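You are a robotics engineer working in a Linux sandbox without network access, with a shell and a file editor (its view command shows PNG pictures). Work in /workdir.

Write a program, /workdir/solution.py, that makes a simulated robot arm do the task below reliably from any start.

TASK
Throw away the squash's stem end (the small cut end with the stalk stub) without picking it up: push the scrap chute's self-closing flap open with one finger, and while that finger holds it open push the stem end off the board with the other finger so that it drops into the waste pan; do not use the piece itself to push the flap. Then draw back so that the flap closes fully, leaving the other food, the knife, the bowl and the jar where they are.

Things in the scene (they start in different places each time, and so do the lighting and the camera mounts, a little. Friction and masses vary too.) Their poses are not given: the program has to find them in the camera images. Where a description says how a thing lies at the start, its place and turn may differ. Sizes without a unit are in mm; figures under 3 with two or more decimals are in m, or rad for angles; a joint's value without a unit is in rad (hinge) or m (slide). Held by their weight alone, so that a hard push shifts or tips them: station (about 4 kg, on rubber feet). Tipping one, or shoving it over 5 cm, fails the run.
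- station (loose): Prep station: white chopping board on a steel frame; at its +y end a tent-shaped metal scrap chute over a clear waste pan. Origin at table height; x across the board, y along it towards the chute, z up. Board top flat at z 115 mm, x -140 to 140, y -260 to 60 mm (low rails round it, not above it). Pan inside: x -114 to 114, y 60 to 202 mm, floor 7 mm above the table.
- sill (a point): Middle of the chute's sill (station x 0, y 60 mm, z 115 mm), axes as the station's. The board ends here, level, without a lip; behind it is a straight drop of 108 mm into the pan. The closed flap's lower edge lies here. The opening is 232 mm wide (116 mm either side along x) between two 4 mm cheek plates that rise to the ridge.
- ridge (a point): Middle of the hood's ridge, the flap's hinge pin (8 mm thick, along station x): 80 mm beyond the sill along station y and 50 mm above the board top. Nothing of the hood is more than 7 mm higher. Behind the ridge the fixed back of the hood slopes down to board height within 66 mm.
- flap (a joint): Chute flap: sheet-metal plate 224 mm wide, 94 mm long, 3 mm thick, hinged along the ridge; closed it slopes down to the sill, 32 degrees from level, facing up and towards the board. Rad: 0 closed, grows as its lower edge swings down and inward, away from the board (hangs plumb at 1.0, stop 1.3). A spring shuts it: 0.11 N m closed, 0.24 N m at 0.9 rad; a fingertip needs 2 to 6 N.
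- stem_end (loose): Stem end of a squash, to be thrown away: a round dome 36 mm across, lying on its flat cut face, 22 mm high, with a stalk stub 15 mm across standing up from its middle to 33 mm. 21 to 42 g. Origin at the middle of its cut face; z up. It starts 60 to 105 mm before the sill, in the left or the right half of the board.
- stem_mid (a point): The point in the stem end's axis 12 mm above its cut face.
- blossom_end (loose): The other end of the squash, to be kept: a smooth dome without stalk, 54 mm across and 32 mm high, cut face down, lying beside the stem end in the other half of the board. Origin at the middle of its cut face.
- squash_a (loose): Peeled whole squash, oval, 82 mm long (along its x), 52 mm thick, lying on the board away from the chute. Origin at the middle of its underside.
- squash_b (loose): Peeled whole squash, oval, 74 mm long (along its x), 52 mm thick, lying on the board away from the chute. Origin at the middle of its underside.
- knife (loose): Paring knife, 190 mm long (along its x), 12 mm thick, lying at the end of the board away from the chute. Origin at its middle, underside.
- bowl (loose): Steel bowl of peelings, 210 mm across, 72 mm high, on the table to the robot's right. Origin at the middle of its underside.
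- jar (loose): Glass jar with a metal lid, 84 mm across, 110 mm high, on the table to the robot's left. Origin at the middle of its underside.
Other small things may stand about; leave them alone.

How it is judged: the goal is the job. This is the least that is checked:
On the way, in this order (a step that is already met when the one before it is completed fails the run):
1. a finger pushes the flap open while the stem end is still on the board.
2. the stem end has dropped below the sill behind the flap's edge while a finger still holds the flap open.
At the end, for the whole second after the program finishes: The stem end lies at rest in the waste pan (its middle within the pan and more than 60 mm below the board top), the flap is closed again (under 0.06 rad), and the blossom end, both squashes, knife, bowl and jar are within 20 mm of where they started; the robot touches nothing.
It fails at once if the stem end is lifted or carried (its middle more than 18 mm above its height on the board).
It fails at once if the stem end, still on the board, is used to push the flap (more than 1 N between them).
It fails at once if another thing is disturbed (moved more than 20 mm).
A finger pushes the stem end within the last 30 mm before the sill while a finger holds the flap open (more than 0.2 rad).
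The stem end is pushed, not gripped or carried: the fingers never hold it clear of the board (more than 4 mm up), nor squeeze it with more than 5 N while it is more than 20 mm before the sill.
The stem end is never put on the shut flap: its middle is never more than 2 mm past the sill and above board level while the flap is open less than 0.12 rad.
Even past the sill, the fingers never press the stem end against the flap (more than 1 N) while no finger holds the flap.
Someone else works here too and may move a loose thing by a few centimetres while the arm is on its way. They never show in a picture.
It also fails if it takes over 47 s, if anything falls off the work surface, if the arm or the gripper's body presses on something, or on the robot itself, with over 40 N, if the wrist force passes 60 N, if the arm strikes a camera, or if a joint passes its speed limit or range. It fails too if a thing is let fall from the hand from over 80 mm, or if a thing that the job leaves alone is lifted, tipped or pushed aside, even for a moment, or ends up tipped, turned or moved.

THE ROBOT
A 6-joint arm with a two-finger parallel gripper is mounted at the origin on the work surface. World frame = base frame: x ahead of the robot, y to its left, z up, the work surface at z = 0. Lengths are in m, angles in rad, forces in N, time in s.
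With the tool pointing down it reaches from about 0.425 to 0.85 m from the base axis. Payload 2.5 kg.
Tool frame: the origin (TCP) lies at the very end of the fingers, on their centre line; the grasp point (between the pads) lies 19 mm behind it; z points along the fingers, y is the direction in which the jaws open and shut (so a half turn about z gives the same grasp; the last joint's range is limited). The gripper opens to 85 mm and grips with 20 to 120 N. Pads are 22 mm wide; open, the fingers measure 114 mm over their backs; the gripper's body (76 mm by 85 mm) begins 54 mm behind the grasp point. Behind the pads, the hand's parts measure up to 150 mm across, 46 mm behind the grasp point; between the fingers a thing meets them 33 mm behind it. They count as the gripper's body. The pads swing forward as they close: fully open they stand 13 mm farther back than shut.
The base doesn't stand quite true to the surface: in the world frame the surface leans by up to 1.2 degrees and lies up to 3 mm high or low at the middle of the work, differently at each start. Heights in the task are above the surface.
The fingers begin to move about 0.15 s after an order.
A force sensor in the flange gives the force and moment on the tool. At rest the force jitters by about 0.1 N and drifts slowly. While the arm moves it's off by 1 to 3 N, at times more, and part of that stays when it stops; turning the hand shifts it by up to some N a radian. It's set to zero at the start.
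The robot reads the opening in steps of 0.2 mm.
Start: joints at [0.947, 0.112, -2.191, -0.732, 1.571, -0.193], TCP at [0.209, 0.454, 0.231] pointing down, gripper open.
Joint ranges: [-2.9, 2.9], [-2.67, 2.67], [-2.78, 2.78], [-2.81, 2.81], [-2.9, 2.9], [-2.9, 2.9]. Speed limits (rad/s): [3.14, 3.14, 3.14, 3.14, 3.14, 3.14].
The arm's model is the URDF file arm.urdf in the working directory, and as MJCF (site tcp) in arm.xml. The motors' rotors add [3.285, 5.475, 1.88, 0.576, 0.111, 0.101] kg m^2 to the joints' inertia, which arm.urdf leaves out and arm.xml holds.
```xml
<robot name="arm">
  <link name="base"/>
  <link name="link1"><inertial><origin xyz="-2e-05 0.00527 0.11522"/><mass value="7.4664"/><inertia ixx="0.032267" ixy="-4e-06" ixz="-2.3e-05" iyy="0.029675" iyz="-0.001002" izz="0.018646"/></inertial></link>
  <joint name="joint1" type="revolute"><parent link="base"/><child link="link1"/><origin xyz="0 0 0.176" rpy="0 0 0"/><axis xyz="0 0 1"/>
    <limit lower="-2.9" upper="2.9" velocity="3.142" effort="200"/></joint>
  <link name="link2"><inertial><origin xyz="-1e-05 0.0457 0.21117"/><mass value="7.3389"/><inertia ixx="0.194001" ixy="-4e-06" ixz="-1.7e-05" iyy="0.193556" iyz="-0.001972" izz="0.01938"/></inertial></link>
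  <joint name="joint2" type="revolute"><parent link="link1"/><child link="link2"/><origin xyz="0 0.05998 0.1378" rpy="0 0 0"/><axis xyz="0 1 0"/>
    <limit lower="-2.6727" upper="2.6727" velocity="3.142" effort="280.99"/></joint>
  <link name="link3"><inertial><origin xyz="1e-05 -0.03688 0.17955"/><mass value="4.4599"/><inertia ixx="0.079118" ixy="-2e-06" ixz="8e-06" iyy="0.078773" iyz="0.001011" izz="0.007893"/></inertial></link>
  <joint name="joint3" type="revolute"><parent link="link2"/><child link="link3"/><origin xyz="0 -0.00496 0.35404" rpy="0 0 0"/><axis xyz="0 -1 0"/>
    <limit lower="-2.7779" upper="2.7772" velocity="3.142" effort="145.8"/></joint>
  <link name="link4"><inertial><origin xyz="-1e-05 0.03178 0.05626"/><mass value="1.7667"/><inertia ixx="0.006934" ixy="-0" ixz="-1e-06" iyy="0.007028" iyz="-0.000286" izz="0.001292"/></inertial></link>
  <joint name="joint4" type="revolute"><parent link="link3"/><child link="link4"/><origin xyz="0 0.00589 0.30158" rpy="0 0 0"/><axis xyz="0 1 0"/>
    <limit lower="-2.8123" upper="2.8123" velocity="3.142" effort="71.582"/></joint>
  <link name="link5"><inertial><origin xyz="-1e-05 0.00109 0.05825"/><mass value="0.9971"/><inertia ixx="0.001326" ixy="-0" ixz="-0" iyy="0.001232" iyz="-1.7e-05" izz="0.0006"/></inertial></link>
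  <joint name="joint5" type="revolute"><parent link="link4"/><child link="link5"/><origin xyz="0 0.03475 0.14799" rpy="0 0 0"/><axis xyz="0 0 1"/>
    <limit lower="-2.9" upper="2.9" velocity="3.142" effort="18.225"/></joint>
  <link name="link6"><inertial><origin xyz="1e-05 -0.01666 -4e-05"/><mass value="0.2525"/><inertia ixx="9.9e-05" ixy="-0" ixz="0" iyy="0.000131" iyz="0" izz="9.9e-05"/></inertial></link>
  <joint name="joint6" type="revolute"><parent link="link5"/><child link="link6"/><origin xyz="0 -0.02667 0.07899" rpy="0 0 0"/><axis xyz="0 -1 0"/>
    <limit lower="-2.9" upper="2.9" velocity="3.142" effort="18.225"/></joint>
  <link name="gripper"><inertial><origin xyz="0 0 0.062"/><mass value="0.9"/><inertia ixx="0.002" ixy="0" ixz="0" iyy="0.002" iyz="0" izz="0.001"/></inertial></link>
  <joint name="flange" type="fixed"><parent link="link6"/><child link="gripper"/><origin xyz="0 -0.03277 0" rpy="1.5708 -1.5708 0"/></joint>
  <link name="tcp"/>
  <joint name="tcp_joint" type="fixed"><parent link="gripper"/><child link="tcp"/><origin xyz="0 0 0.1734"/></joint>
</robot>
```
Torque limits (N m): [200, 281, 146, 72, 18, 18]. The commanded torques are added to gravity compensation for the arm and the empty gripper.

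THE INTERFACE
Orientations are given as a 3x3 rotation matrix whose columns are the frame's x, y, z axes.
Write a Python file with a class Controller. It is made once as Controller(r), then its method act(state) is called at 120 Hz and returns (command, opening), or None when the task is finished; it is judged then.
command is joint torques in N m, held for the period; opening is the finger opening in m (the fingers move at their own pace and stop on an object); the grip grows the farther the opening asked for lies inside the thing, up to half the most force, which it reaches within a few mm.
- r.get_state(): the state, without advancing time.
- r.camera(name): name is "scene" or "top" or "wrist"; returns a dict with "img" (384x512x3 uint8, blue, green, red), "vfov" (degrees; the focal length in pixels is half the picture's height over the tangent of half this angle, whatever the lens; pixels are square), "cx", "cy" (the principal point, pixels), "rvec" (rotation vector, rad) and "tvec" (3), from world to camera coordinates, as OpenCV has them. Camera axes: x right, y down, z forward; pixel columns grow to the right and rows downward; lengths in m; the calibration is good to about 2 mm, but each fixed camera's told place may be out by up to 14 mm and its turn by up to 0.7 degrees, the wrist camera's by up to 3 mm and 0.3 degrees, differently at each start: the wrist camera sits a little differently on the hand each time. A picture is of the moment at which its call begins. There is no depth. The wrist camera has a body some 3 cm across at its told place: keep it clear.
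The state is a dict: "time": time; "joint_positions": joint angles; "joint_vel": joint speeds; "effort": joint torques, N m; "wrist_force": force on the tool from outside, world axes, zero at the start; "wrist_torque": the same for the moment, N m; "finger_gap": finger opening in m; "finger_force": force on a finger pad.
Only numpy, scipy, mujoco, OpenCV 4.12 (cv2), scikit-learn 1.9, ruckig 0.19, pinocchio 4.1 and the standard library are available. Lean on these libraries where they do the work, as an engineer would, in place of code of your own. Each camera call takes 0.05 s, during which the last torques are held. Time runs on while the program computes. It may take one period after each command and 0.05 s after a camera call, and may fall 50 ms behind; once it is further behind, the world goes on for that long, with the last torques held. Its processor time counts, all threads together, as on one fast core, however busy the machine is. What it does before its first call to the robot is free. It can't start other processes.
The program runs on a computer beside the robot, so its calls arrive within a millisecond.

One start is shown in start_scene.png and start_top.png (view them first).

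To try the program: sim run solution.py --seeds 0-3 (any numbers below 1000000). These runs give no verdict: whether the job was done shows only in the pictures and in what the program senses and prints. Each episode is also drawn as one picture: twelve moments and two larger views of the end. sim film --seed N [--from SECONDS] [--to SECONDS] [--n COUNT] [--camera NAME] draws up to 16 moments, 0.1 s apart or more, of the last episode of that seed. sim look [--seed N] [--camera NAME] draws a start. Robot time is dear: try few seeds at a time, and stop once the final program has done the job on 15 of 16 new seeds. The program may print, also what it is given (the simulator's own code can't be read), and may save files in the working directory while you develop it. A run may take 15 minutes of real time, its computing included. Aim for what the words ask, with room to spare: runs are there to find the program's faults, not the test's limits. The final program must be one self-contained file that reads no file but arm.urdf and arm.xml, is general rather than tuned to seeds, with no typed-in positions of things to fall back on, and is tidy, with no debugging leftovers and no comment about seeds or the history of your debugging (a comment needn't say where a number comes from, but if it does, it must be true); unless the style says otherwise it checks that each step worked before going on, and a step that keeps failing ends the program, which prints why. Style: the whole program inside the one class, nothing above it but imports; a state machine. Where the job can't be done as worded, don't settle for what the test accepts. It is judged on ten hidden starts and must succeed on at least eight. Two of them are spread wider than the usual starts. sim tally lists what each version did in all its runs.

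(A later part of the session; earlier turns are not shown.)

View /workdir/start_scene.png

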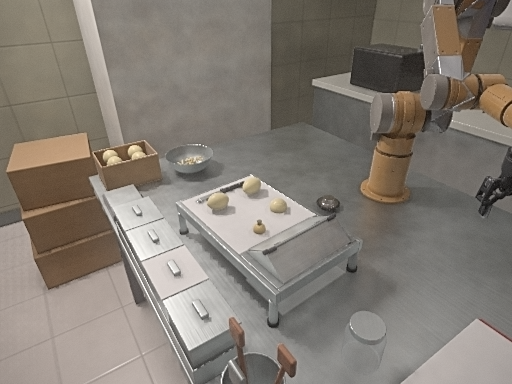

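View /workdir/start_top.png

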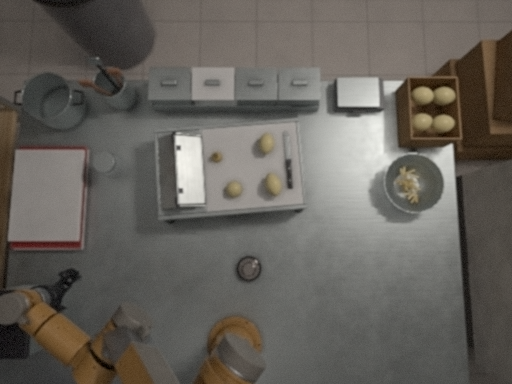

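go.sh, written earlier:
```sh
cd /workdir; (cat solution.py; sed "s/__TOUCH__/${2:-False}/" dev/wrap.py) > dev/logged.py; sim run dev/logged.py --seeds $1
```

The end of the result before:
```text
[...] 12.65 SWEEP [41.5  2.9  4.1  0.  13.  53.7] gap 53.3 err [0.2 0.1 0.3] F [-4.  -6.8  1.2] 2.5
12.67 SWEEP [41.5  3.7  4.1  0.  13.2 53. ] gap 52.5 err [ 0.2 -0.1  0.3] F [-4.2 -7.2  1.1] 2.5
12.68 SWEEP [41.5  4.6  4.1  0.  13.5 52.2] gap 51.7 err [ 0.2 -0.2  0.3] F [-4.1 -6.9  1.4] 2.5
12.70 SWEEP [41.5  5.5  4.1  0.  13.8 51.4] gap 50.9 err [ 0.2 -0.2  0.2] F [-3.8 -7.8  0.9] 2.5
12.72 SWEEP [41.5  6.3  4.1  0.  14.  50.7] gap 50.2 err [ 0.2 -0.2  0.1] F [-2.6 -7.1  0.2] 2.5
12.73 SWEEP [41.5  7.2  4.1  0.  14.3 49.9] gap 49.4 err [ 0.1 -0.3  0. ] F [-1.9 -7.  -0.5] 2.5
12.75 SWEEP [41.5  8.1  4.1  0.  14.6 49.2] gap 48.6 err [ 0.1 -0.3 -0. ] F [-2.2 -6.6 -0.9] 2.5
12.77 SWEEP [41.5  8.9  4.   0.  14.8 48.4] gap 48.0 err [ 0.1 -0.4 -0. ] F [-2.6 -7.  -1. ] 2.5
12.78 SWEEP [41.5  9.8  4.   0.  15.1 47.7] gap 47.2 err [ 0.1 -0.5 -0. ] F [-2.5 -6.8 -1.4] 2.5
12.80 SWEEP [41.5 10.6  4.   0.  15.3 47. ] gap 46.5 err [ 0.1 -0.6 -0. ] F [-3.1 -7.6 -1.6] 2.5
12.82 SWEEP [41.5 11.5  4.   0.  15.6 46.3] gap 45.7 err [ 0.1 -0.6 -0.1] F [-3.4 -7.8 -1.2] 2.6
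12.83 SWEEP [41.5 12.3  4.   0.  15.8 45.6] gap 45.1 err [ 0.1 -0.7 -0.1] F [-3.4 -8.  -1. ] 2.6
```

```bash
cd /workdir; cat > dev/opt.py <<'E'
import numpy as np, cv2, itertools
from scipy.spatial.transform import Rotation as Ro
def part(h,c): return np.array([(x,u,w) for x in(-h,h) for u,w in c],float)
pad=part(11,[(0,0),(8,0),(8,38),(0,38)]); fol=np.vstack([part(7.5,[(8,15),(14.5,18)]),part(13,[(31,47),(32.5,52),(0,50),(27,104)])])
for b in (0,10,20,30,40):
  best=(0,)
  for psi,a,g in itertools.product(range(0,50,5) if b else [0],range(0,22),range(46,85,2)):
    R=Ro.from_euler('yxz',[-b,a,psi],degrees=True).as_matrix()
    o=np.array([0,2-17.5*np.cos(np.radians(psi)),3-((pad*[1,-1,1])@R.T)[:,2].min()])
    P=(pad+[0,g,0])@R.T+o; F=(fol+[0,g,0])@R.T+o
    d=np.array([80,50])-P[[1,5],1:]; L=np.hypot(*d.T); phi=(np.arctan2(d[:,1],d[:,0])+1.5/L).max()
    cl=-cv2.pointPolygonTest(cv2.convexHull(F[:,1:].astype('f4')),(80.,50.),True)-4
    if cl>5 and P[:,1].max()<76 and L.min()>28 and phi>best[0]: best=(phi,psi,a,g,80-94*np.cos(phi)-1.5,L.min())
  print(b,np.round(best,2))
E
python dev/opt.py; for s in 7 11 27; do sh dev/go.sh $s True; done
```

```text
0 [ 1.12  0.   12.   74.   37.7  32.16]
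10 [ 1.21 35.    9.   84.   45.53 30.05]
20 [ 1.23 35.    6.   84.   47.4  31.36]
30 [ 1.25 35.    3.   84.   48.76 32.98]
40 [ 1.26 35.    0.   84.   49.73 35.03]
seed 7: ran (32.62 s, 0.17 s of it while the program computed)
  peaks (forces smoothed over 0.04 s; joint_speed as a share of its limit): {'wrist_N': 7.93, 'joint_speed': 0.6}
  printed:
    0.0 FIND None; 1.6 SURVEY None;   fit 0.00026 [139, 109, 114] [0.5312 0.1862 0.1197] [ 0.0149 -0.0102 -0.1299] [ 0.0019  0.0021 -0.0021  0.0048  0.0004 -0.004   0.0074]
    5.6 PLAN [-0.0665 -0.1485]; 9.5 NUDGE [-0.0654 -0.149 ]; 13.2 PLAN [-0.0063 -0.1407]; 15.1 STRADDLE [-0.008  -0.1394]; 16.3 OPEN_FLAP [-0.008  -0.1394]; 19.9 SWEEP [-0.0058 -0.0291]; 23.8 WITHDRAW [-0.0058 -0.0291]; 25.6 VERIFY [-0.0058 -0.0291]; The stem end went down the chute and the flap is shut.
    27.0 SURVEY None; touch at (expect .7) mm 1.6432898211586269
    31.2 DONE None; dev/data/run_57469.pkl
seed 7 drawn, picture: /workdir/pics/film_3_7.png
1 run
seed 11: ran (28.38 s, 0.11 s of it while the program computed)
  peaks (forces smoothed over 0.04 s; joint_speed as a share of its limit): {'wrist_N': 7.64, 'joint_speed': 0.55}
  printed:
    0.0 FIND None; 1.5 SURVEY None;   fit 0.00028 [135, 111, 115] [ 0.5953 -0.0231  0.1112] [-0.0043 -0.0124 -0.2367] [-0.0008 -0.0019 -0.0026 -0.0008 -0.0014  0.     -0.0085]
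    5.9 PLAN [ 0.1123 -0.0504]; 9.0 NUDGE [ 0.1102 -0.0515]; 12.5 PLAN [ 0.0602 -0.0443]; 14.2 STRADDLE [ 0.0606 -0.0432]; 15.4 OPEN_FLAP [ 0.0606 -0.0432]; 16.2 SWEEP [ 0.0604 -0.0276]; 20.1 WITHDRAW [ 0.0604 -0.0276]; 21.9 VERIFY [ 0.0604 -0.0276]; The stem end went down the chute and the flap is shut.
    23.0 SURVEY None; touch at (expect .7) mm 2.1610571754590406
    27.0 DONE None; dev/data/run_42740.pkl
seed 11 drawn, picture: /workdir/pics/film_4_11.png
1 run
seed 27: ran (29.79 s, 0.16 s of it while the program computed)
  peaks (forces smoothed over 0.04 s; joint_speed as a share of its limit): {'wrist_N': 8.11, 'joint_speed': 0.56}
  printed:
    0.0 FIND None; 1.6 SURVEY None;   fit 0.0003 [141, 104, 115] [ 0.6042 -0.0932  0.1168] [ 0.0123 -0.0121 -0.0819] [-0.0004  0.0018 -0.0037  0.     -0.0015 -0.0049  0.0086]
    6.2 PLAN [-0.1198 -0.0773]; 9.7 NUDGE [-0.1197 -0.0754]; 13.4 PLAN [-0.0638 -0.0551]; 15.1 STRADDLE [-0.064  -0.0568]; 16.2 OPEN_FLAP [-0.064  -0.0568]; 17.5 SWEEP [-0.0637 -0.0291]; 21.4 WITHDRAW [-0.0637 -0.0291]; 23.1 VERIFY [-0.0637 -0.0291]; The stem end went down the chute and the flap is shut.
    24.3 SURVEY None; touch at (expect .7) mm 1.9808490832870043
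    28.4 DONE None; dev/data/run_23005.pkl
seed 27 drawn, picture: /workdir/pics/film_5_27.png
1 run
```

```bash
cd /workdir; cat > dev/t3.py <<'E'
import sys; sys.path.insert(0,'dev')
from show import *
np.set_printoptions(precision=1)
def res(c,v):
    e=c.board_edges(v,10); f=c.unproject(v,e[:,:2],c.sill_pos,c.sill_rot,c.lens); m=np.where(e[:,2],f[:,1],f[:,0])-e[:,3]
    return np.array([np.median(m[e[:,3]==k])*1e3 if (e[:,3]==k).sum()>3 else np.nan for k in(-.14,.14,-.32,0)])
out=[]
for n in sys.argv[1:]:
    D,c=load(n); print(n,c.lens*1e3)
    for v in D['pics'][1:]: print('  ',v.state,res(c,v))
    ff=np.array([l['finger_force'] for l in D['log'] if l['state']=='SWEEP' and -.012<l['stance'][1]<.02]); print(ff[::2])
    row=[]
    for v in D['pics'][-3:-1]:
        im=draw(c,v,1.); row.append(im)
    v=D['pics'][-3]; im=cv2.resize(v.img,None,fx=3,fy=3); tp,tr=c.forward(v.st['joint_positions'])
    for part in c.hand_parts[:2]:
        for q in c.project_world(v,part@tr.T+tp): cv2.circle(im,tuple(np.round(q*3+1).astype(int).tolist()),2,(0,255,0),-1)
    out.append(np.hstack(row+[im[680:1064,200:1200]]))
cv2.imwrite('pics/a.png',np.vstack(out))
E
python dev/t3.py 47898 57469 42740 23005
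```

View /workdir/pics/a.png

```text
47898 [ 0.1 -0.3 -3.9  1.9 -0.   0.   3. ]
   SURVEY [ 0.   0.  -0.4  0.2]
   SURVEY [-0.1 -0.4 -0.2  0.4]
   SURVEY [ 0.   nan  0.3 -0.3]
   PLAN [nan 0.1 nan 0.7]
   OPEN_FLAP [ nan -0.2  nan  1.2]
   SWEEP [nan nan nan 0.3]
   VERIFY [ 0.   nan  0.3 -0.3]
[2.6 2.6 2.6 2.6 2.6 2.6 2.6 2.5 1.  1.5 1.6 1.4 1.1 1.  1.4 1.9 2.1 2.5 2.5 2.5 2.5 2.5 2.5 2.5 2.5 2.5 2.5 2.6 2.6 2.6 2.6 2.6 2.6 2.6 2.7 2.7 2.7 2.7]
57469 [ 1.9  2.1 -2.1  4.8  0.4 -4.   7.4]
   SURVEY [-0.  0. -0. -0.]
   SURVEY [ 0.  -0.2 -0.2  0.4]
   SURVEY [ 0.3  nan  0.  -0. ]
   PLAN [-0.7  nan  nan  nan]
   NUDGE [nan 0.3 nan nan]
   PLAN [nan nan nan 0.5]
   OPEN_FLAP [nan nan nan 0.1]
   SWEEP [ nan  nan  nan -0.7]
   VERIFY [ 0.3  nan  0.  -0.1]
[2.7 2.7 2.7 2.7 2.7 2.7 2.7 2.3 0.8 1.7 1.8 1.7 1.9 2.1 2.  2.  2.  2.  2.  2.  2.1 2.1 2.3 2.5 2.5 2.5 2.6 2.6 2.6 2.6 2.6 2.6 2.6 2.6 2.6 2.7 2.7 2.7]
42740 [-0.8 -1.9 -2.6 -0.8 -1.4  0.  -8.5]
   SURVEY [-0.   3.5 -0.  -0. ]
   SURVEY [-0. -0.  0.  0.]
   SURVEY [ 0.   nan  0.  -0.3]
   PLAN [ nan -1.3  nan  0.1]
   NUDGE [ nan -1.3  nan  0. ]
   PLAN [nan 0.1 nan 0.5]
   OPEN_FLAP [ nan -0.   nan  0.5]
   SWEEP [nan nan nan 0.4]
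   VERIFY [-0. nan  0. -0.]
[2.6 2.6 2.6 2.6 2.6 2.6 2.6 2.4 0.4 1.5 1.3 1.1 0.8 0.9 1.4 1.9 2.1 2.4 2.5 2.5 2.5 2.5 2.4 2.4 2.4 2.5 2.5 2.5 2.5 2.5 2.5 2.6 2.6 2.6 2.6 2.6 2.6 2.6]
23005 [-0.4  1.8 -3.7  0.  -1.5 -4.9  8.6]
   SURVEY [ 0. -0.  0. -0.]
   SURVEY [ 0.  -0.2 -0.2  0.2]
   SURVEY [ 0.3  nan  0.  -0. ]
   PLAN [-1.   nan  nan  1.7]
   NUDGE [-1.1  nan  nan  1.1]
   PLAN [-3.2  nan  nan  0.5]
   OPEN_FLAP [nan nan nan 0.5]
   SWEEP [nan nan nan -1.]
   VERIFY [ 0.3  nan  0.  -0. ]
[2.6 2.6 2.6 2.6 2.6 2.6 2.6 2.6 2.1 0.9 1.5 1.7 1.5 1.1 0.9 0.8 0.8 0.8 0.7 0.7 0.6 0.8 1.6 2.1 2.1 2.5 2.5 2.5 2.5 2.5 2.5 2.5 2.5 2.6 2.6 2.6 2.6 2.6]
```

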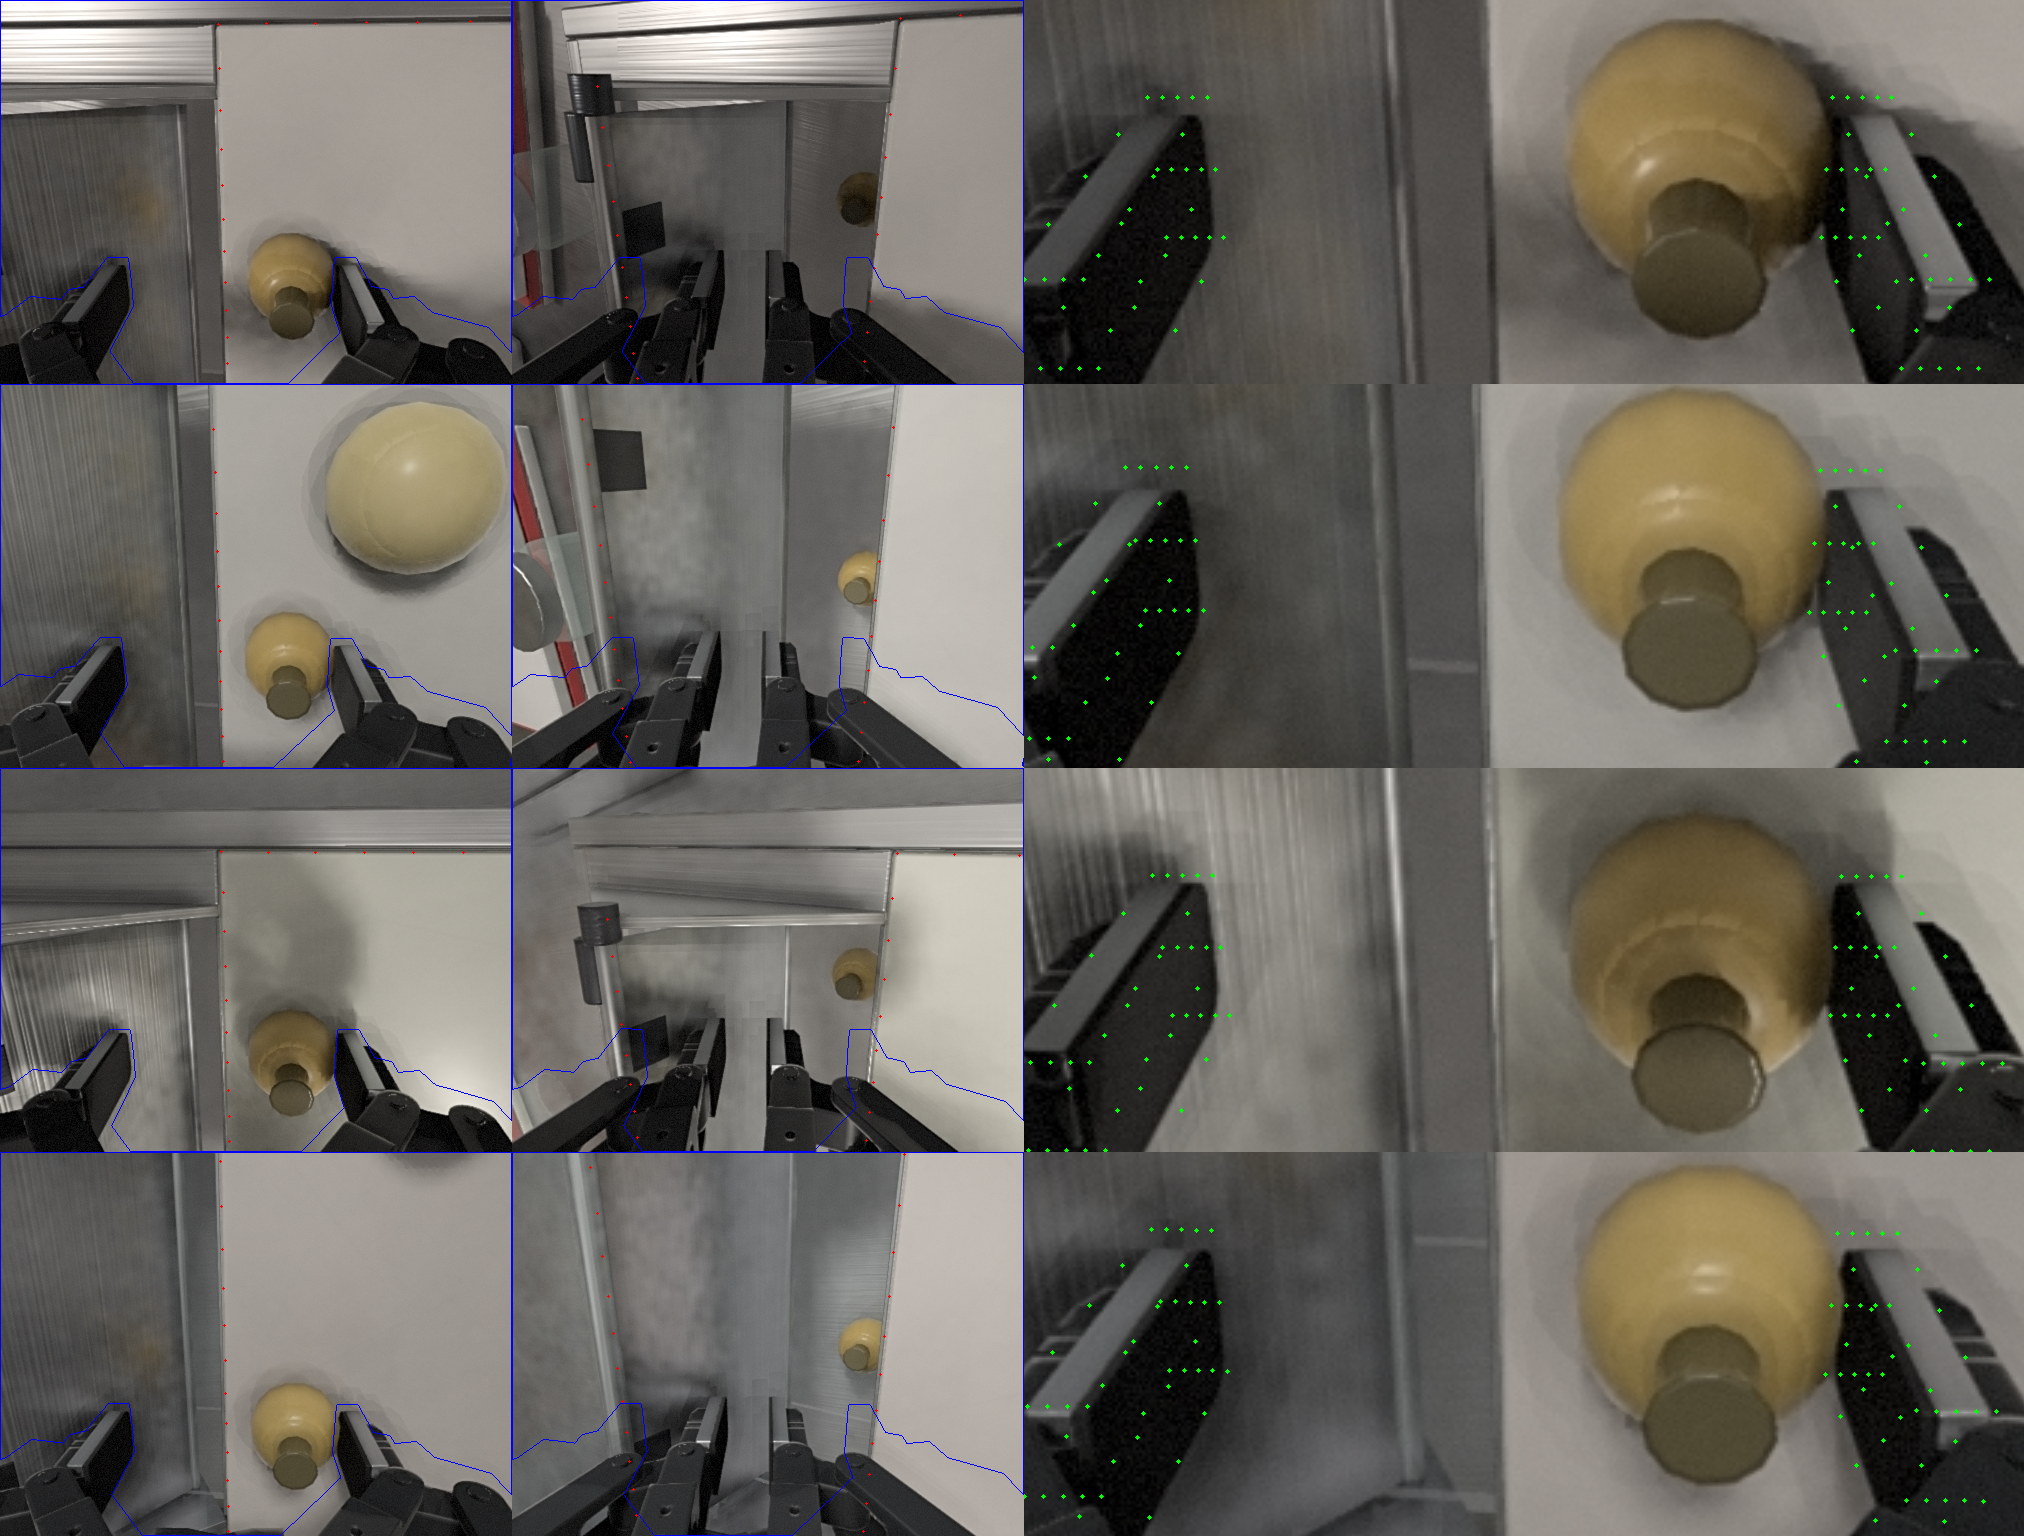

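```bash
cd /workdir; f=$(sim film --seed 27 --from 18.8 --to 19.35 --n 6 --camera wrist | awk '{print $2}'); python -c "
import cv2; i=cv2.imread('$f'); cv2.imwrite('pics/a.png',cv2.resize(i,None,fx=1.6,fy=1.6,interpolation=cv2.INTER_CUBIC))"
sed -i 's/ if b else \[0\]//; s/for b in (0,10,20,30,40)/for b in (0,5,10,15,20)/' dev/opt.py; python dev/opt.py
```

View /workdir/pics/a.png

```text
0 [ 1.18 35.   12.   84.   43.   28.96]
5 [ 1.18 35.   11.   84.   43.05 28.76]
10 [ 1.21 35.    9.   84.   45.53 30.05]
15 [ 1.22 30.    9.   82.   45.85 28.37]
20 [ 1.23 35.    6.   84.   47.4  31.36]
```

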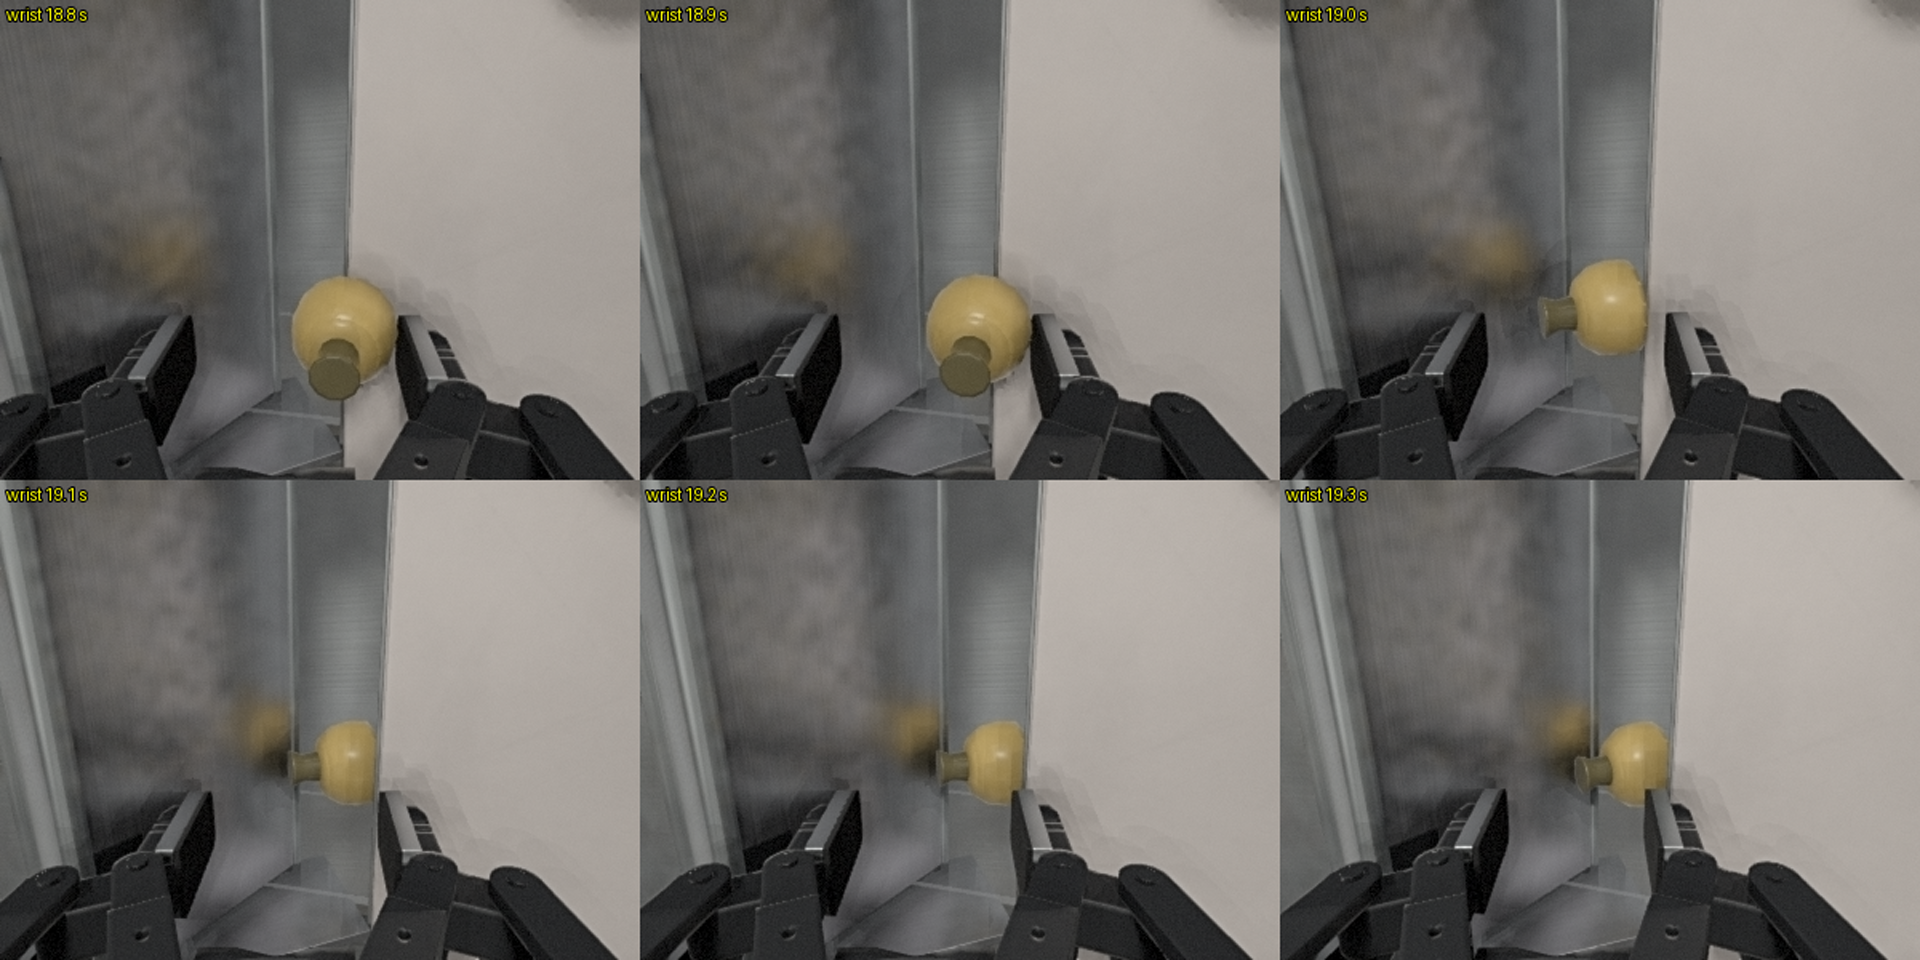

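```bash
cd /workdir; (cat solution.py; sed "s/__TOUCH__/False/" dev/wrap.py; cat <<'E'
_B2=Controller
class Controller(_B2):
    def verify(s):
        x=s.sx
        for a,g in ((.17,.072),(.26,.072),(.35,.05)):
            s.opening=g; y0=.055-(g+.008)*np.cos(a)
            st=np.array([x,y0,.004+.008*np.sin(a),0,a,g]); s.stance=s.raised(st); s.stance[1]-=.02
            yield from s.travel(*s.tool_pose(s.stance)); yield from s.slide([st],.06); yield from s.wait(.2)
            print('\nlean',a,'h',st[2]+(g+.008)*np.sin(a)); f0=np.array(s.now['wrist_force']); i=0
            while np.linalg.norm(s.now['wrist_force']-f0)<13 and s.stance[1]-y0<.022:
                s.stance=s.stance+[0,.006/120,0,0,0,0]; s.follow(s.inverse(*s.tool_pose(s.stance))); i+=1; yield
                if i%20==0:
                    e=(s.forward(s.now['joint_positions'])[0]-s.tool_pose(s.stance)[0])@s.sill_rot
                    print('%.1f'%(1e3*(s.stance[1]-y0+.055+e[1])),(s.now['wrist_force']@s.sill_rot)[1:].round(1),round(s.now['finger_force'],1),end=' | ')
            print('stop',1e3*(s.stance[1]-y0+.055))
            yield from s.picture('wrist'); up=s.raised(st); up[1]-=.02
            yield from s.slide([up],.06,guarded=False)
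        return 'DONE'
E
) > dev/ridge.py; sim run dev/ridge.py --seeds 3
```

```text
seed 3: ran (33.16 s, 0.16 s of it while the program computed)
  peaks (forces smoothed over 0.04 s; joint_speed as a share of its limit): {'wrist_N': 9.9, 'joint_speed': 0.52}
  printed:
    0.0 FIND None; 1.6 SURVEY None;   fit 0.00028 [141, 107, 114] [0.4846 0.0753 0.1118] [ 0.0093 -0.0228  0.0404] [ 0.0027  0.0018 -0.0007  0.0037 -0.0022  0.0002  0.0018]
    5.9 PLAN [-0.0488 -0.0499]; 7.4 STRADDLE [-0.0495 -0.0517]; 8.6 OPEN_FLAP [-0.0495 -0.0517]; 9.7 SWEEP [-0.0492 -0.0299]; 13.6 WITHDRAW [-0.0492 -0.0299]; 15.3 VERIFY [-0.0492 -0.0299]; 
    lean 0.17 h 0.018888046717895648
    55.7 [-4.3  2.7] 1.9 | 56.2 [-6.1  0.5] 2.0 | 57.2 [-7.9 -0.9] 2.1 | 58.8 [-9.2 -1.3] 2.2 | 60.0 [-9.2 -1.4] 2.3 | 61.0 [-9.6 -2.6] 2.4 | 62.0 [-9.1 -2.9] 2.5 | 62.9 [-9.5 -3.5] 2.7 | 63.8 [-10.7  -3.4] 3.1 | stop 64.45000000000023
    
    lean 0.26 h 0.026623088566509648
    55.6 [-3.6  3.1] 2.0 | 56.2 [-6.   1.7] 2.1 | 57.2 [-7.9 -0.5] 2.2 | 58.8 [-8.3 -1.3] 2.3 | 60.0 [-9.2 -1.8] 2.5 | 61.0 [-9.6 -2. ] 2.6 | 62.0 [-9.7 -1.4] 2.7 | 62.9 [-9.5 -1.4] 2.8 | 63.9 [-10.2  -2.2] 2.9 | 64.9 [-9.8 -2.6] 3.0 | 65.9 [-10.7  -2.7] 3.2 | stop 66.65000000000015
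    
    lean 0.35 h 0.02663125529205979
    55.6 [-4.9  2.5] 2.0 | 56.3 [-6.4  0.8] 2.1 | 57.3 [-7.8 -1.2] 2.2 | 58.8 [-8.3 -1.2] 2.3 | 60.0 [-9.  -1.7] 2.5 | 61.0 [-9.5 -1.4] 2.6 | 62.0 [-9.7 -1.8] 2.7 | 62.9 [-9.8 -1.9] 2.8 | 64.0 [-10.1  -2.2] 2.9 | 64.9 [-10.5  -2.3] 3.1 | 65.9 [-11.9  -2.5] 3.3 | 66.9 [-11.8  -2.7] 3.3 | 67.9 [-11.7  -3.5] 3.4 | stop 68.04999999999994
    31.8 DONE [-0.0492 -0.0299]; dev/data/run_79505.pkl
seed 3 drawn, picture: /workdir/pics/film_6_3.png
1 run
```

```bash
cd /workdir; cat > dev/t4.py <<'E'
import sys; sys.path.insert(0,'dev')
from show import *
np.set_printoptions(precision=1)
D,c=load('79505')
for l in D['log'][::4]:
    if l['state']=='VERIFY':
        s=l['stance']; e=(c.forward(l['joint_positions'])[0]-c.forward(l['q'])[0])@c.sill_rot
        yf=s[1]+(s[5]+.008)*np.cos(s[4])+e[1]; h=s[2]+(s[5]+.008)*np.sin(s[4]); L=np.hypot(.08-yf,.05-h); th=np.arctan2(.05-h,.08-yf)+.0015/L-.558
        if yf>.0585+s[4]*.02: print(s[4].round(2),'%.1f'%(yf*1e3),np.array(l['wrist_force'])@c.sill_rot,'%.2f model %.2f'%(l['finger_force'],(.11+.144*th)/L/2),l['finger_gap'])
cv2.imwrite('pics/a.png',np.hstack([(255*(draw(c,v,1.3)/255)**.6).astype('u1') for v in D['pics'][-3:]]))
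E
python dev/t4.py
```

View /workdir/pics/a.png

```text
0.17 62.1 [-0.2 -8.6 -2.9] 2.50 model 2.60 0.071967
0.17 62.3 [-0.4 -8.7 -3.1] 2.53 model 2.61 0.071967
0.17 62.4 [ 0.2 -8.9 -2.9] 2.58 model 2.63 0.071967
0.17 62.6 [-0.1 -9.1 -2.8] 2.68 model 2.65 0.071967
0.17 62.8 [ 0.5 -9.3 -3.2] 2.73 model 2.66 0.071967
0.17 63.0 [ 1.2 -9.7 -3.3] 2.76 model 2.67 0.071967
0.17 63.1 [ 0.5 -9.7 -3. ] 2.86 model 2.69 0.071967
0.17 63.3 [  0.9 -10.2  -3.1] 2.94 model 2.71 0.071967
0.17 63.5 [  0.6 -10.9  -3.3] 3.06 model 2.72 0.071967
0.17 63.7 [  0.9 -10.3  -3.4] 3.10 model 2.74 0.071967
0.17 63.9 [  0.6 -11.   -3.7] 3.20 model 2.76 0.071967
0.17 64.1 [  0.5 -11.5  -3.1] 3.29 model 2.78 0.071967
0.17 64.3 [  1.2 -11.6  -4.2] 3.38 model 2.79 0.071967
0.17 64.4 [  0.9 -11.2  -3.8] 3.35 model 2.80 0.071967
0.17 64.3 [  0.4 -11.   -3.6] 3.37 model 2.80 0.071967
0.17 64.4 [  0.8 -11.5  -4. ] 3.36 model 2.80 0.071967
0.17 64.4 [  0.8 -11.6  -4.3] 3.37 model 2.80 0.071967
0.17 64.4 [  0.6 -11.6  -4. ] 3.37 model 2.80 0.071967
0.17 64.4 [  0.6 -11.6  -3.7] 3.37 model 2.80 0.071967
0.17 64.4 [  0.1 -11.5  -3.9] 3.33 model 2.81 0.071967
0.17 64.4 [  0.2 -11.6  -4. ] 3.27 model 2.83 0.071967
0.17 64.4 [ -0.2 -11.1  -3.5] 3.13 model 2.84 0.071967
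0.17 64.2 [-0.4 -9.7 -3.4] 2.91 model 2.86 0.071967
0.17 63.9 [-0.1 -9.6 -4. ] 2.63 model 2.88 0.071967
0.17 63.5 [ 0.1 -8.7 -3.1] 2.50 model 2.89 0.071967
0.17 62.8 [ 1.1 -8.4 -2.5] 2.44 model 2.87 0.071967
0.17 62.0 [ 0.7 -8.2 -2. ] 2.35 model 2.84 0.071967
0.26 63.8 [  0.3 -10.2  -2.3] 2.91 model 3.09 0.071967
0.26 64.0 [-0.  -9.8 -2.5] 2.92 model 3.12 0.071967
0.26 64.2 [ -0.4 -10.5  -2.6] 2.97 model 3.15 0.071967
0.26 64.3 [ -0.5 -10.3  -2.6] 3.01 model 3.17 0.071967
0.26 64.6 [ -0.5 -10.2  -2.6] 3.00 model 3.21 0.071967
0.26 64.8 [ -0.3 -10.4  -2.7] 3.04 model 3.23 0.071967
0.26 65.0 [  0.1 -10.4  -2.7] 3.03 model 3.26 0.071967
0.26 65.2 [  0.1 -10.1  -2.6] 3.04 model 3.29 0.071967
0.26 65.4 [  0.3 -10.1  -2.6] 3.13 model 3.33 0.071967
0.26 65.6 [  0.2 -10.1  -2.6] 3.13 model 3.35 0.071967
0.26 65.7 [  0.1 -10.5  -3. ] 3.20 model 3.38 0.071967
0.26 66.0 [  0.3 -11.4  -3. ] 3.21 model 3.42 0.071967
0.26 66.2 [  0.4 -11.2  -3.1] 3.19 model 3.45 0.071967
0.26 66.4 [  0.8 -11.5  -3.2] 3.28 model 3.48 0.071967
0.26 66.6 [  0.6 -11.4  -3.5] 3.27 model 3.51 0.071967
0.26 66.8 [  0.6 -10.6  -3. ] 3.16 model 3.53 0.071967
0.26 66.7 [  0.4 -11.1  -2.5] 3.27 model 3.52 0.071967
0.26 66.7 [  0.7 -11.   -2.9] 3.27 model 3.53 0.071967
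0.26 66.7 [  0.4 -11.1  -2.9] 3.26 model 3.53 0.071967
0.26 66.7 [  0.4 -11.1  -2.9] 3.26 model 3.53 0.071967
0.26 66.7 [  0.3 -11.2  -2.9] 3.26 model 3.53 0.071967
0.26 66.7 [  0.1 -11.   -2.9] 3.23 model 3.53 0.071967
0.26 66.6 [ -0.1 -10.7  -3.2] 3.19 model 3.54 0.071967
0.26 66.4 [ -0.4 -10.4  -2.9] 3.13 model 3.54 0.071967
0.26 66.2 [ -0.3 -10.2  -3.2] 3.06 model 3.53 0.071967
0.26 65.7 [-0.2 -9.5 -2.7] 2.99 model 3.51 0.071967
0.26 65.2 [-0.1 -8.9 -2.2] 2.88 model 3.48 0.071967
0.26 64.6 [ 0.5 -8.4 -1.9] 2.75 model 3.43 0.071967
0.26 64.0 [ 0.4 -8.6 -1.1] 2.56 model 3.35 0.071967
0.35 65.6 [  0.  -10.4  -2.4] 3.09 model 3.35 0.04991
0.35 65.8 [  0.3 -11.3  -2.3] 3.18 model 3.38 0.04991
0.35 66.0 [  0.7 -11.1  -2.3] 3.23 model 3.41 0.04991
0.35 66.2 [  0.3 -11.1  -2.2] 3.22 model 3.45 0.04991
0.35 66.4 [  0.6 -11.4  -2.8] 3.25 model 3.48 0.04991
0.35 66.6 [  0.6 -10.5  -2.1] 3.26 model 3.51 0.04991
0.35 66.8 [  0.1 -11.3  -2.4] 3.28 model 3.53 0.04991
0.35 66.9 [  0.4 -11.9  -3. ] 3.36 model 3.56 0.04991
0.35 67.2 [  0.2 -11.8  -3.1] 3.34 model 3.59 0.04991
0.35 67.4 [  0.2 -11.6  -2.5] 3.35 model 3.63 0.04991
0.35 67.5 [ -0.1 -11.8  -3.3] 3.42 model 3.65 0.04991
0.35 67.7 [  0.2 -11.9  -3.5] 3.46 model 3.68 0.04991
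0.35 67.9 [  0.2 -12.1  -3.9] 3.45 model 3.72 0.04991
0.35 68.1 [  0.2 -11.5  -3.9] 3.35 model 3.74 0.04991
0.35 68.1 [ -0.2 -12.2  -3.9] 3.46 model 3.73 0.04991
0.35 68.1 [  0.2 -11.9  -4. ] 3.46 model 3.74 0.04991
0.35 68.1 [  0.2 -11.8  -3.6] 3.45 model 3.74 0.04991
0.35 68.1 [  0.3 -12.1  -3.9] 3.45 model 3.74 0.04991
0.35 68.1 [  0.1 -11.9  -4. ] 3.46 model 3.74 0.04991
0.35 68.1 [  0.7 -12.3  -4.3] 3.44 model 3.75 0.04991
0.35 68.0 [  1.  -11.5  -4.2] 3.34 model 3.76 0.04991
0.35 67.9 [  1.  -11.5  -4. ] 3.32 model 3.77 0.04991
0.35 67.6 [  1.  -11.1  -3.3] 3.28 model 3.77 0.04991
0.35 67.1 [  1.  -10.6  -3.6] 3.21 model 3.76 0.04991
0.35 66.6 [ 0.4 -9.8 -2.1] 3.09 model 3.75 0.04991
0.35 66.1 [ 0.1 -9.9 -2.6] 2.95 model 3.72 0.04991
```

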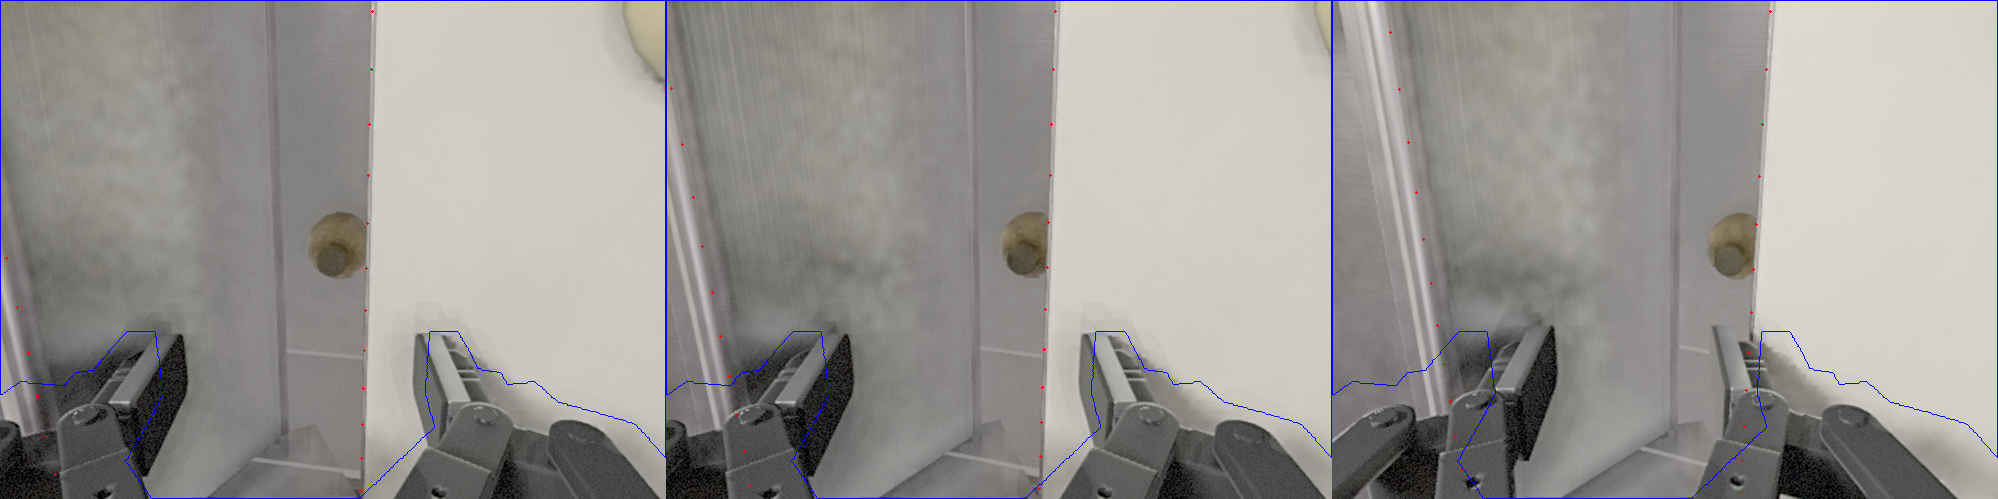

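```bash
cd /workdir; cat > dev/geo2.py <<'E'
import numpy as np, cv2
from scipy.interpolate import PchipInterpolator
from scipy.spatial.transform import Rotation as Ro
def part(h,c): return np.array([(x,u,w) for x in(-h,h) for u,w in c],float)
pad=part(11,[(0,0),(8,0),(8,38),(0,38)]); fol=np.vstack([part(7.5,[(8,15),(14.5,18)]),part(13.5,[(31,47),(32.5,52),(0,50),(27,104)]),part(19.5,[(0,44),(8,38),(14,44),(-30,90)])])
fol2=np.vstack([fol,part(9,[(26,28)])])
def ev(psi,ys,low,a,b,g):
    R=Ro.from_euler('yxz',[-b,a,psi],degrees=True).as_matrix()
    o=np.array([0,ys-18*np.cos(np.radians(psi)),low-((pad*[1,-1,1])@R.T)[:,2].min()])
    W=lambda X:(X+[0,g,0])@R.T+o
    P=W(pad); d=np.array([80,50])-P[[1,5],1:]; L=np.hypot(*d.T); ph=(np.arctan2(d[:,1],d[:,0])+1.5/L); phi=ph.max()
    cl=[-cv2.pointPolygonTest(cv2.convexHull(W(F)[:,1:].astype('f4')),(80.,50.),True)-4 for F in(fol,fol2)]
    print(f'ys {ys:5.1f} y {o[1]:.1f} z {o[2]:.1f} a {a:.1f} b {b:.0f} g {g:.0f} tip {P[5,1:].round(1)} th {phi-.558:.2f} throat {80-94*np.cos(phi)-1.5:.1f} L {L[ph.argmax()]:.0f} ridge {np.round(cl,1)}')
print('straight'); ev(0,9,3,9.7,0,64)
for psi in (30,35,38):
  for b in (20,30,38): print(psi,end=' '); ev(psi,2,3.5,3,b,84 if psi>30 else 80)
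K=np.array([(-24,3.5,2,0,84),(-8,3.5,2.5,26,84),(3,3.5,3,33,84),(20,3.5,5,33,67)]); P=PchipInterpolator(K[:,0],K)
for y in np.linspace(-24,20,12): ev(35,*P(y))
E
python dev/geo2.py
```

```text
straight
ys   9.0 y -9.0 z 4.3 a 9.7 b 0 g 64 tip [62.  16.5] th 0.56 throat 37.3 L 38 ridge [4.8 0.7]
30 ys   2.0 y -13.6 z 7.7 a 3.0 b 20 g 80 tip [67.5 16. ] th 0.70 throat 49.8 L 36 ridge [ 1.5 -1.1]
30 ys   2.0 y -13.6 z 9.4 a 3.0 b 30 g 80 tip [67.  19.5] th 0.66 throat 45.7 L 33 ridge [4.9 2.1]
30 ys   2.0 y -13.6 z 10.7 a 3.0 b 38 g 80 tip [66.5 22.1] th 0.61 throat 41.9 L 31 ridge [7.3 4.4]
35 ys   2.0 y -12.7 z 7.7 a 3.0 b 20 g 84 tip [68.3 16.2] th 0.72 throat 51.4 L 36 ridge [ 2.4 -0.1]
35 ys   2.0 y -12.7 z 9.4 a 3.0 b 30 g 84 tip [67.7 19.7] th 0.67 throat 47.3 L 33 ridge [6.3 3.5]
35 ys   2.0 y -12.7 z 10.7 a 3.0 b 38 g 84 tip [67.2 22.3] th 0.63 throat 43.3 L 31 ridge [9.  6.2]
38 ys   2.0 y -12.2 z 7.7 a 3.0 b 20 g 84 tip [66.4 16.2] th 0.67 throat 47.0 L 36 ridge [5.1 2.9]
38 ys   2.0 y -12.2 z 9.4 a 3.0 b 30 g 84 tip [65.9 19.7] th 0.62 throat 42.6 L 33 ridge [9.3 6.7]
38 ys   2.0 y -12.2 z 10.7 a 3.0 b 38 g 84 tip [65.3 22.3] th 0.57 throat 38.4 L 31 ridge [12.3  9.5]
ys -24.0 y -38.7 z 3.8 a 2.0 b 0 g 84 tip [42.9  7. ] th 0.33 throat 19.0 L 57 ridge [14.8 14.8]
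ys -20.0 y -34.7 z 5.4 a 2.1 b 8 g 84 tip [46.8 10.4] th 0.34 throat 20.2 L 52 ridge [16.  15.7]
ys -16.0 y -30.7 z 6.8 a 2.2 b 16 g 84 tip [50.5 13.3] th 0.37 throat 22.0 L 47 ridge [16.4 15.3]
ys -12.0 y -26.7 z 7.9 a 2.4 b 22 g 84 tip [54.3 15.7] th 0.40 throat 24.8 L 43 ridge [15.6 14. ]
ys  -8.0 y -22.7 z 8.7 a 2.5 b 26 g 84 tip [58.  17.5] th 0.46 throat 28.9 L 39 ridge [13.8 11.8]
ys  -4.0 y -18.7 z 9.3 a 2.7 b 30 g 84 tip [61.8 19. ] th 0.52 throat 34.4 L 36 ridge [11.5  9.2]
ys   0.0 y -14.7 z 9.8 a 2.8 b 32 g 84 tip [65.6 20.2] th 0.61 throat 41.6 L 33 ridge [8.8 6.2]
ys   4.0 y -10.7 z 9.9 a 3.1 b 33 g 84 tip [69.5 20.8] th 0.71 throat 50.9 L 31 ridge [5.5 2.6]
ys   8.0 y -6.7 z 10.0 a 3.4 b 33 g 82 tip [71.9 21.3] th 0.79 throat 57.7 L 30 ridge [3.4 0.3]
ys  12.0 y -2.7 z 10.0 a 3.9 b 33 g 78 tip [72.8 21.8] th 0.81 throat 60.0 L 29 ridge [ 2.8 -0.4]
ys  16.0 y 1.3 z 10.1 a 4.4 b 33 g 73 tip [72.4 22.3] th 0.80 throat 58.5 L 29 ridge [3.5 0.1]
ys  20.0 y 5.3 z 10.2 a 5.0 b 33 g 67 tip [71.3 22.7] th 0.76 throat 54.8 L 29 ridge [5.  1.5]
```

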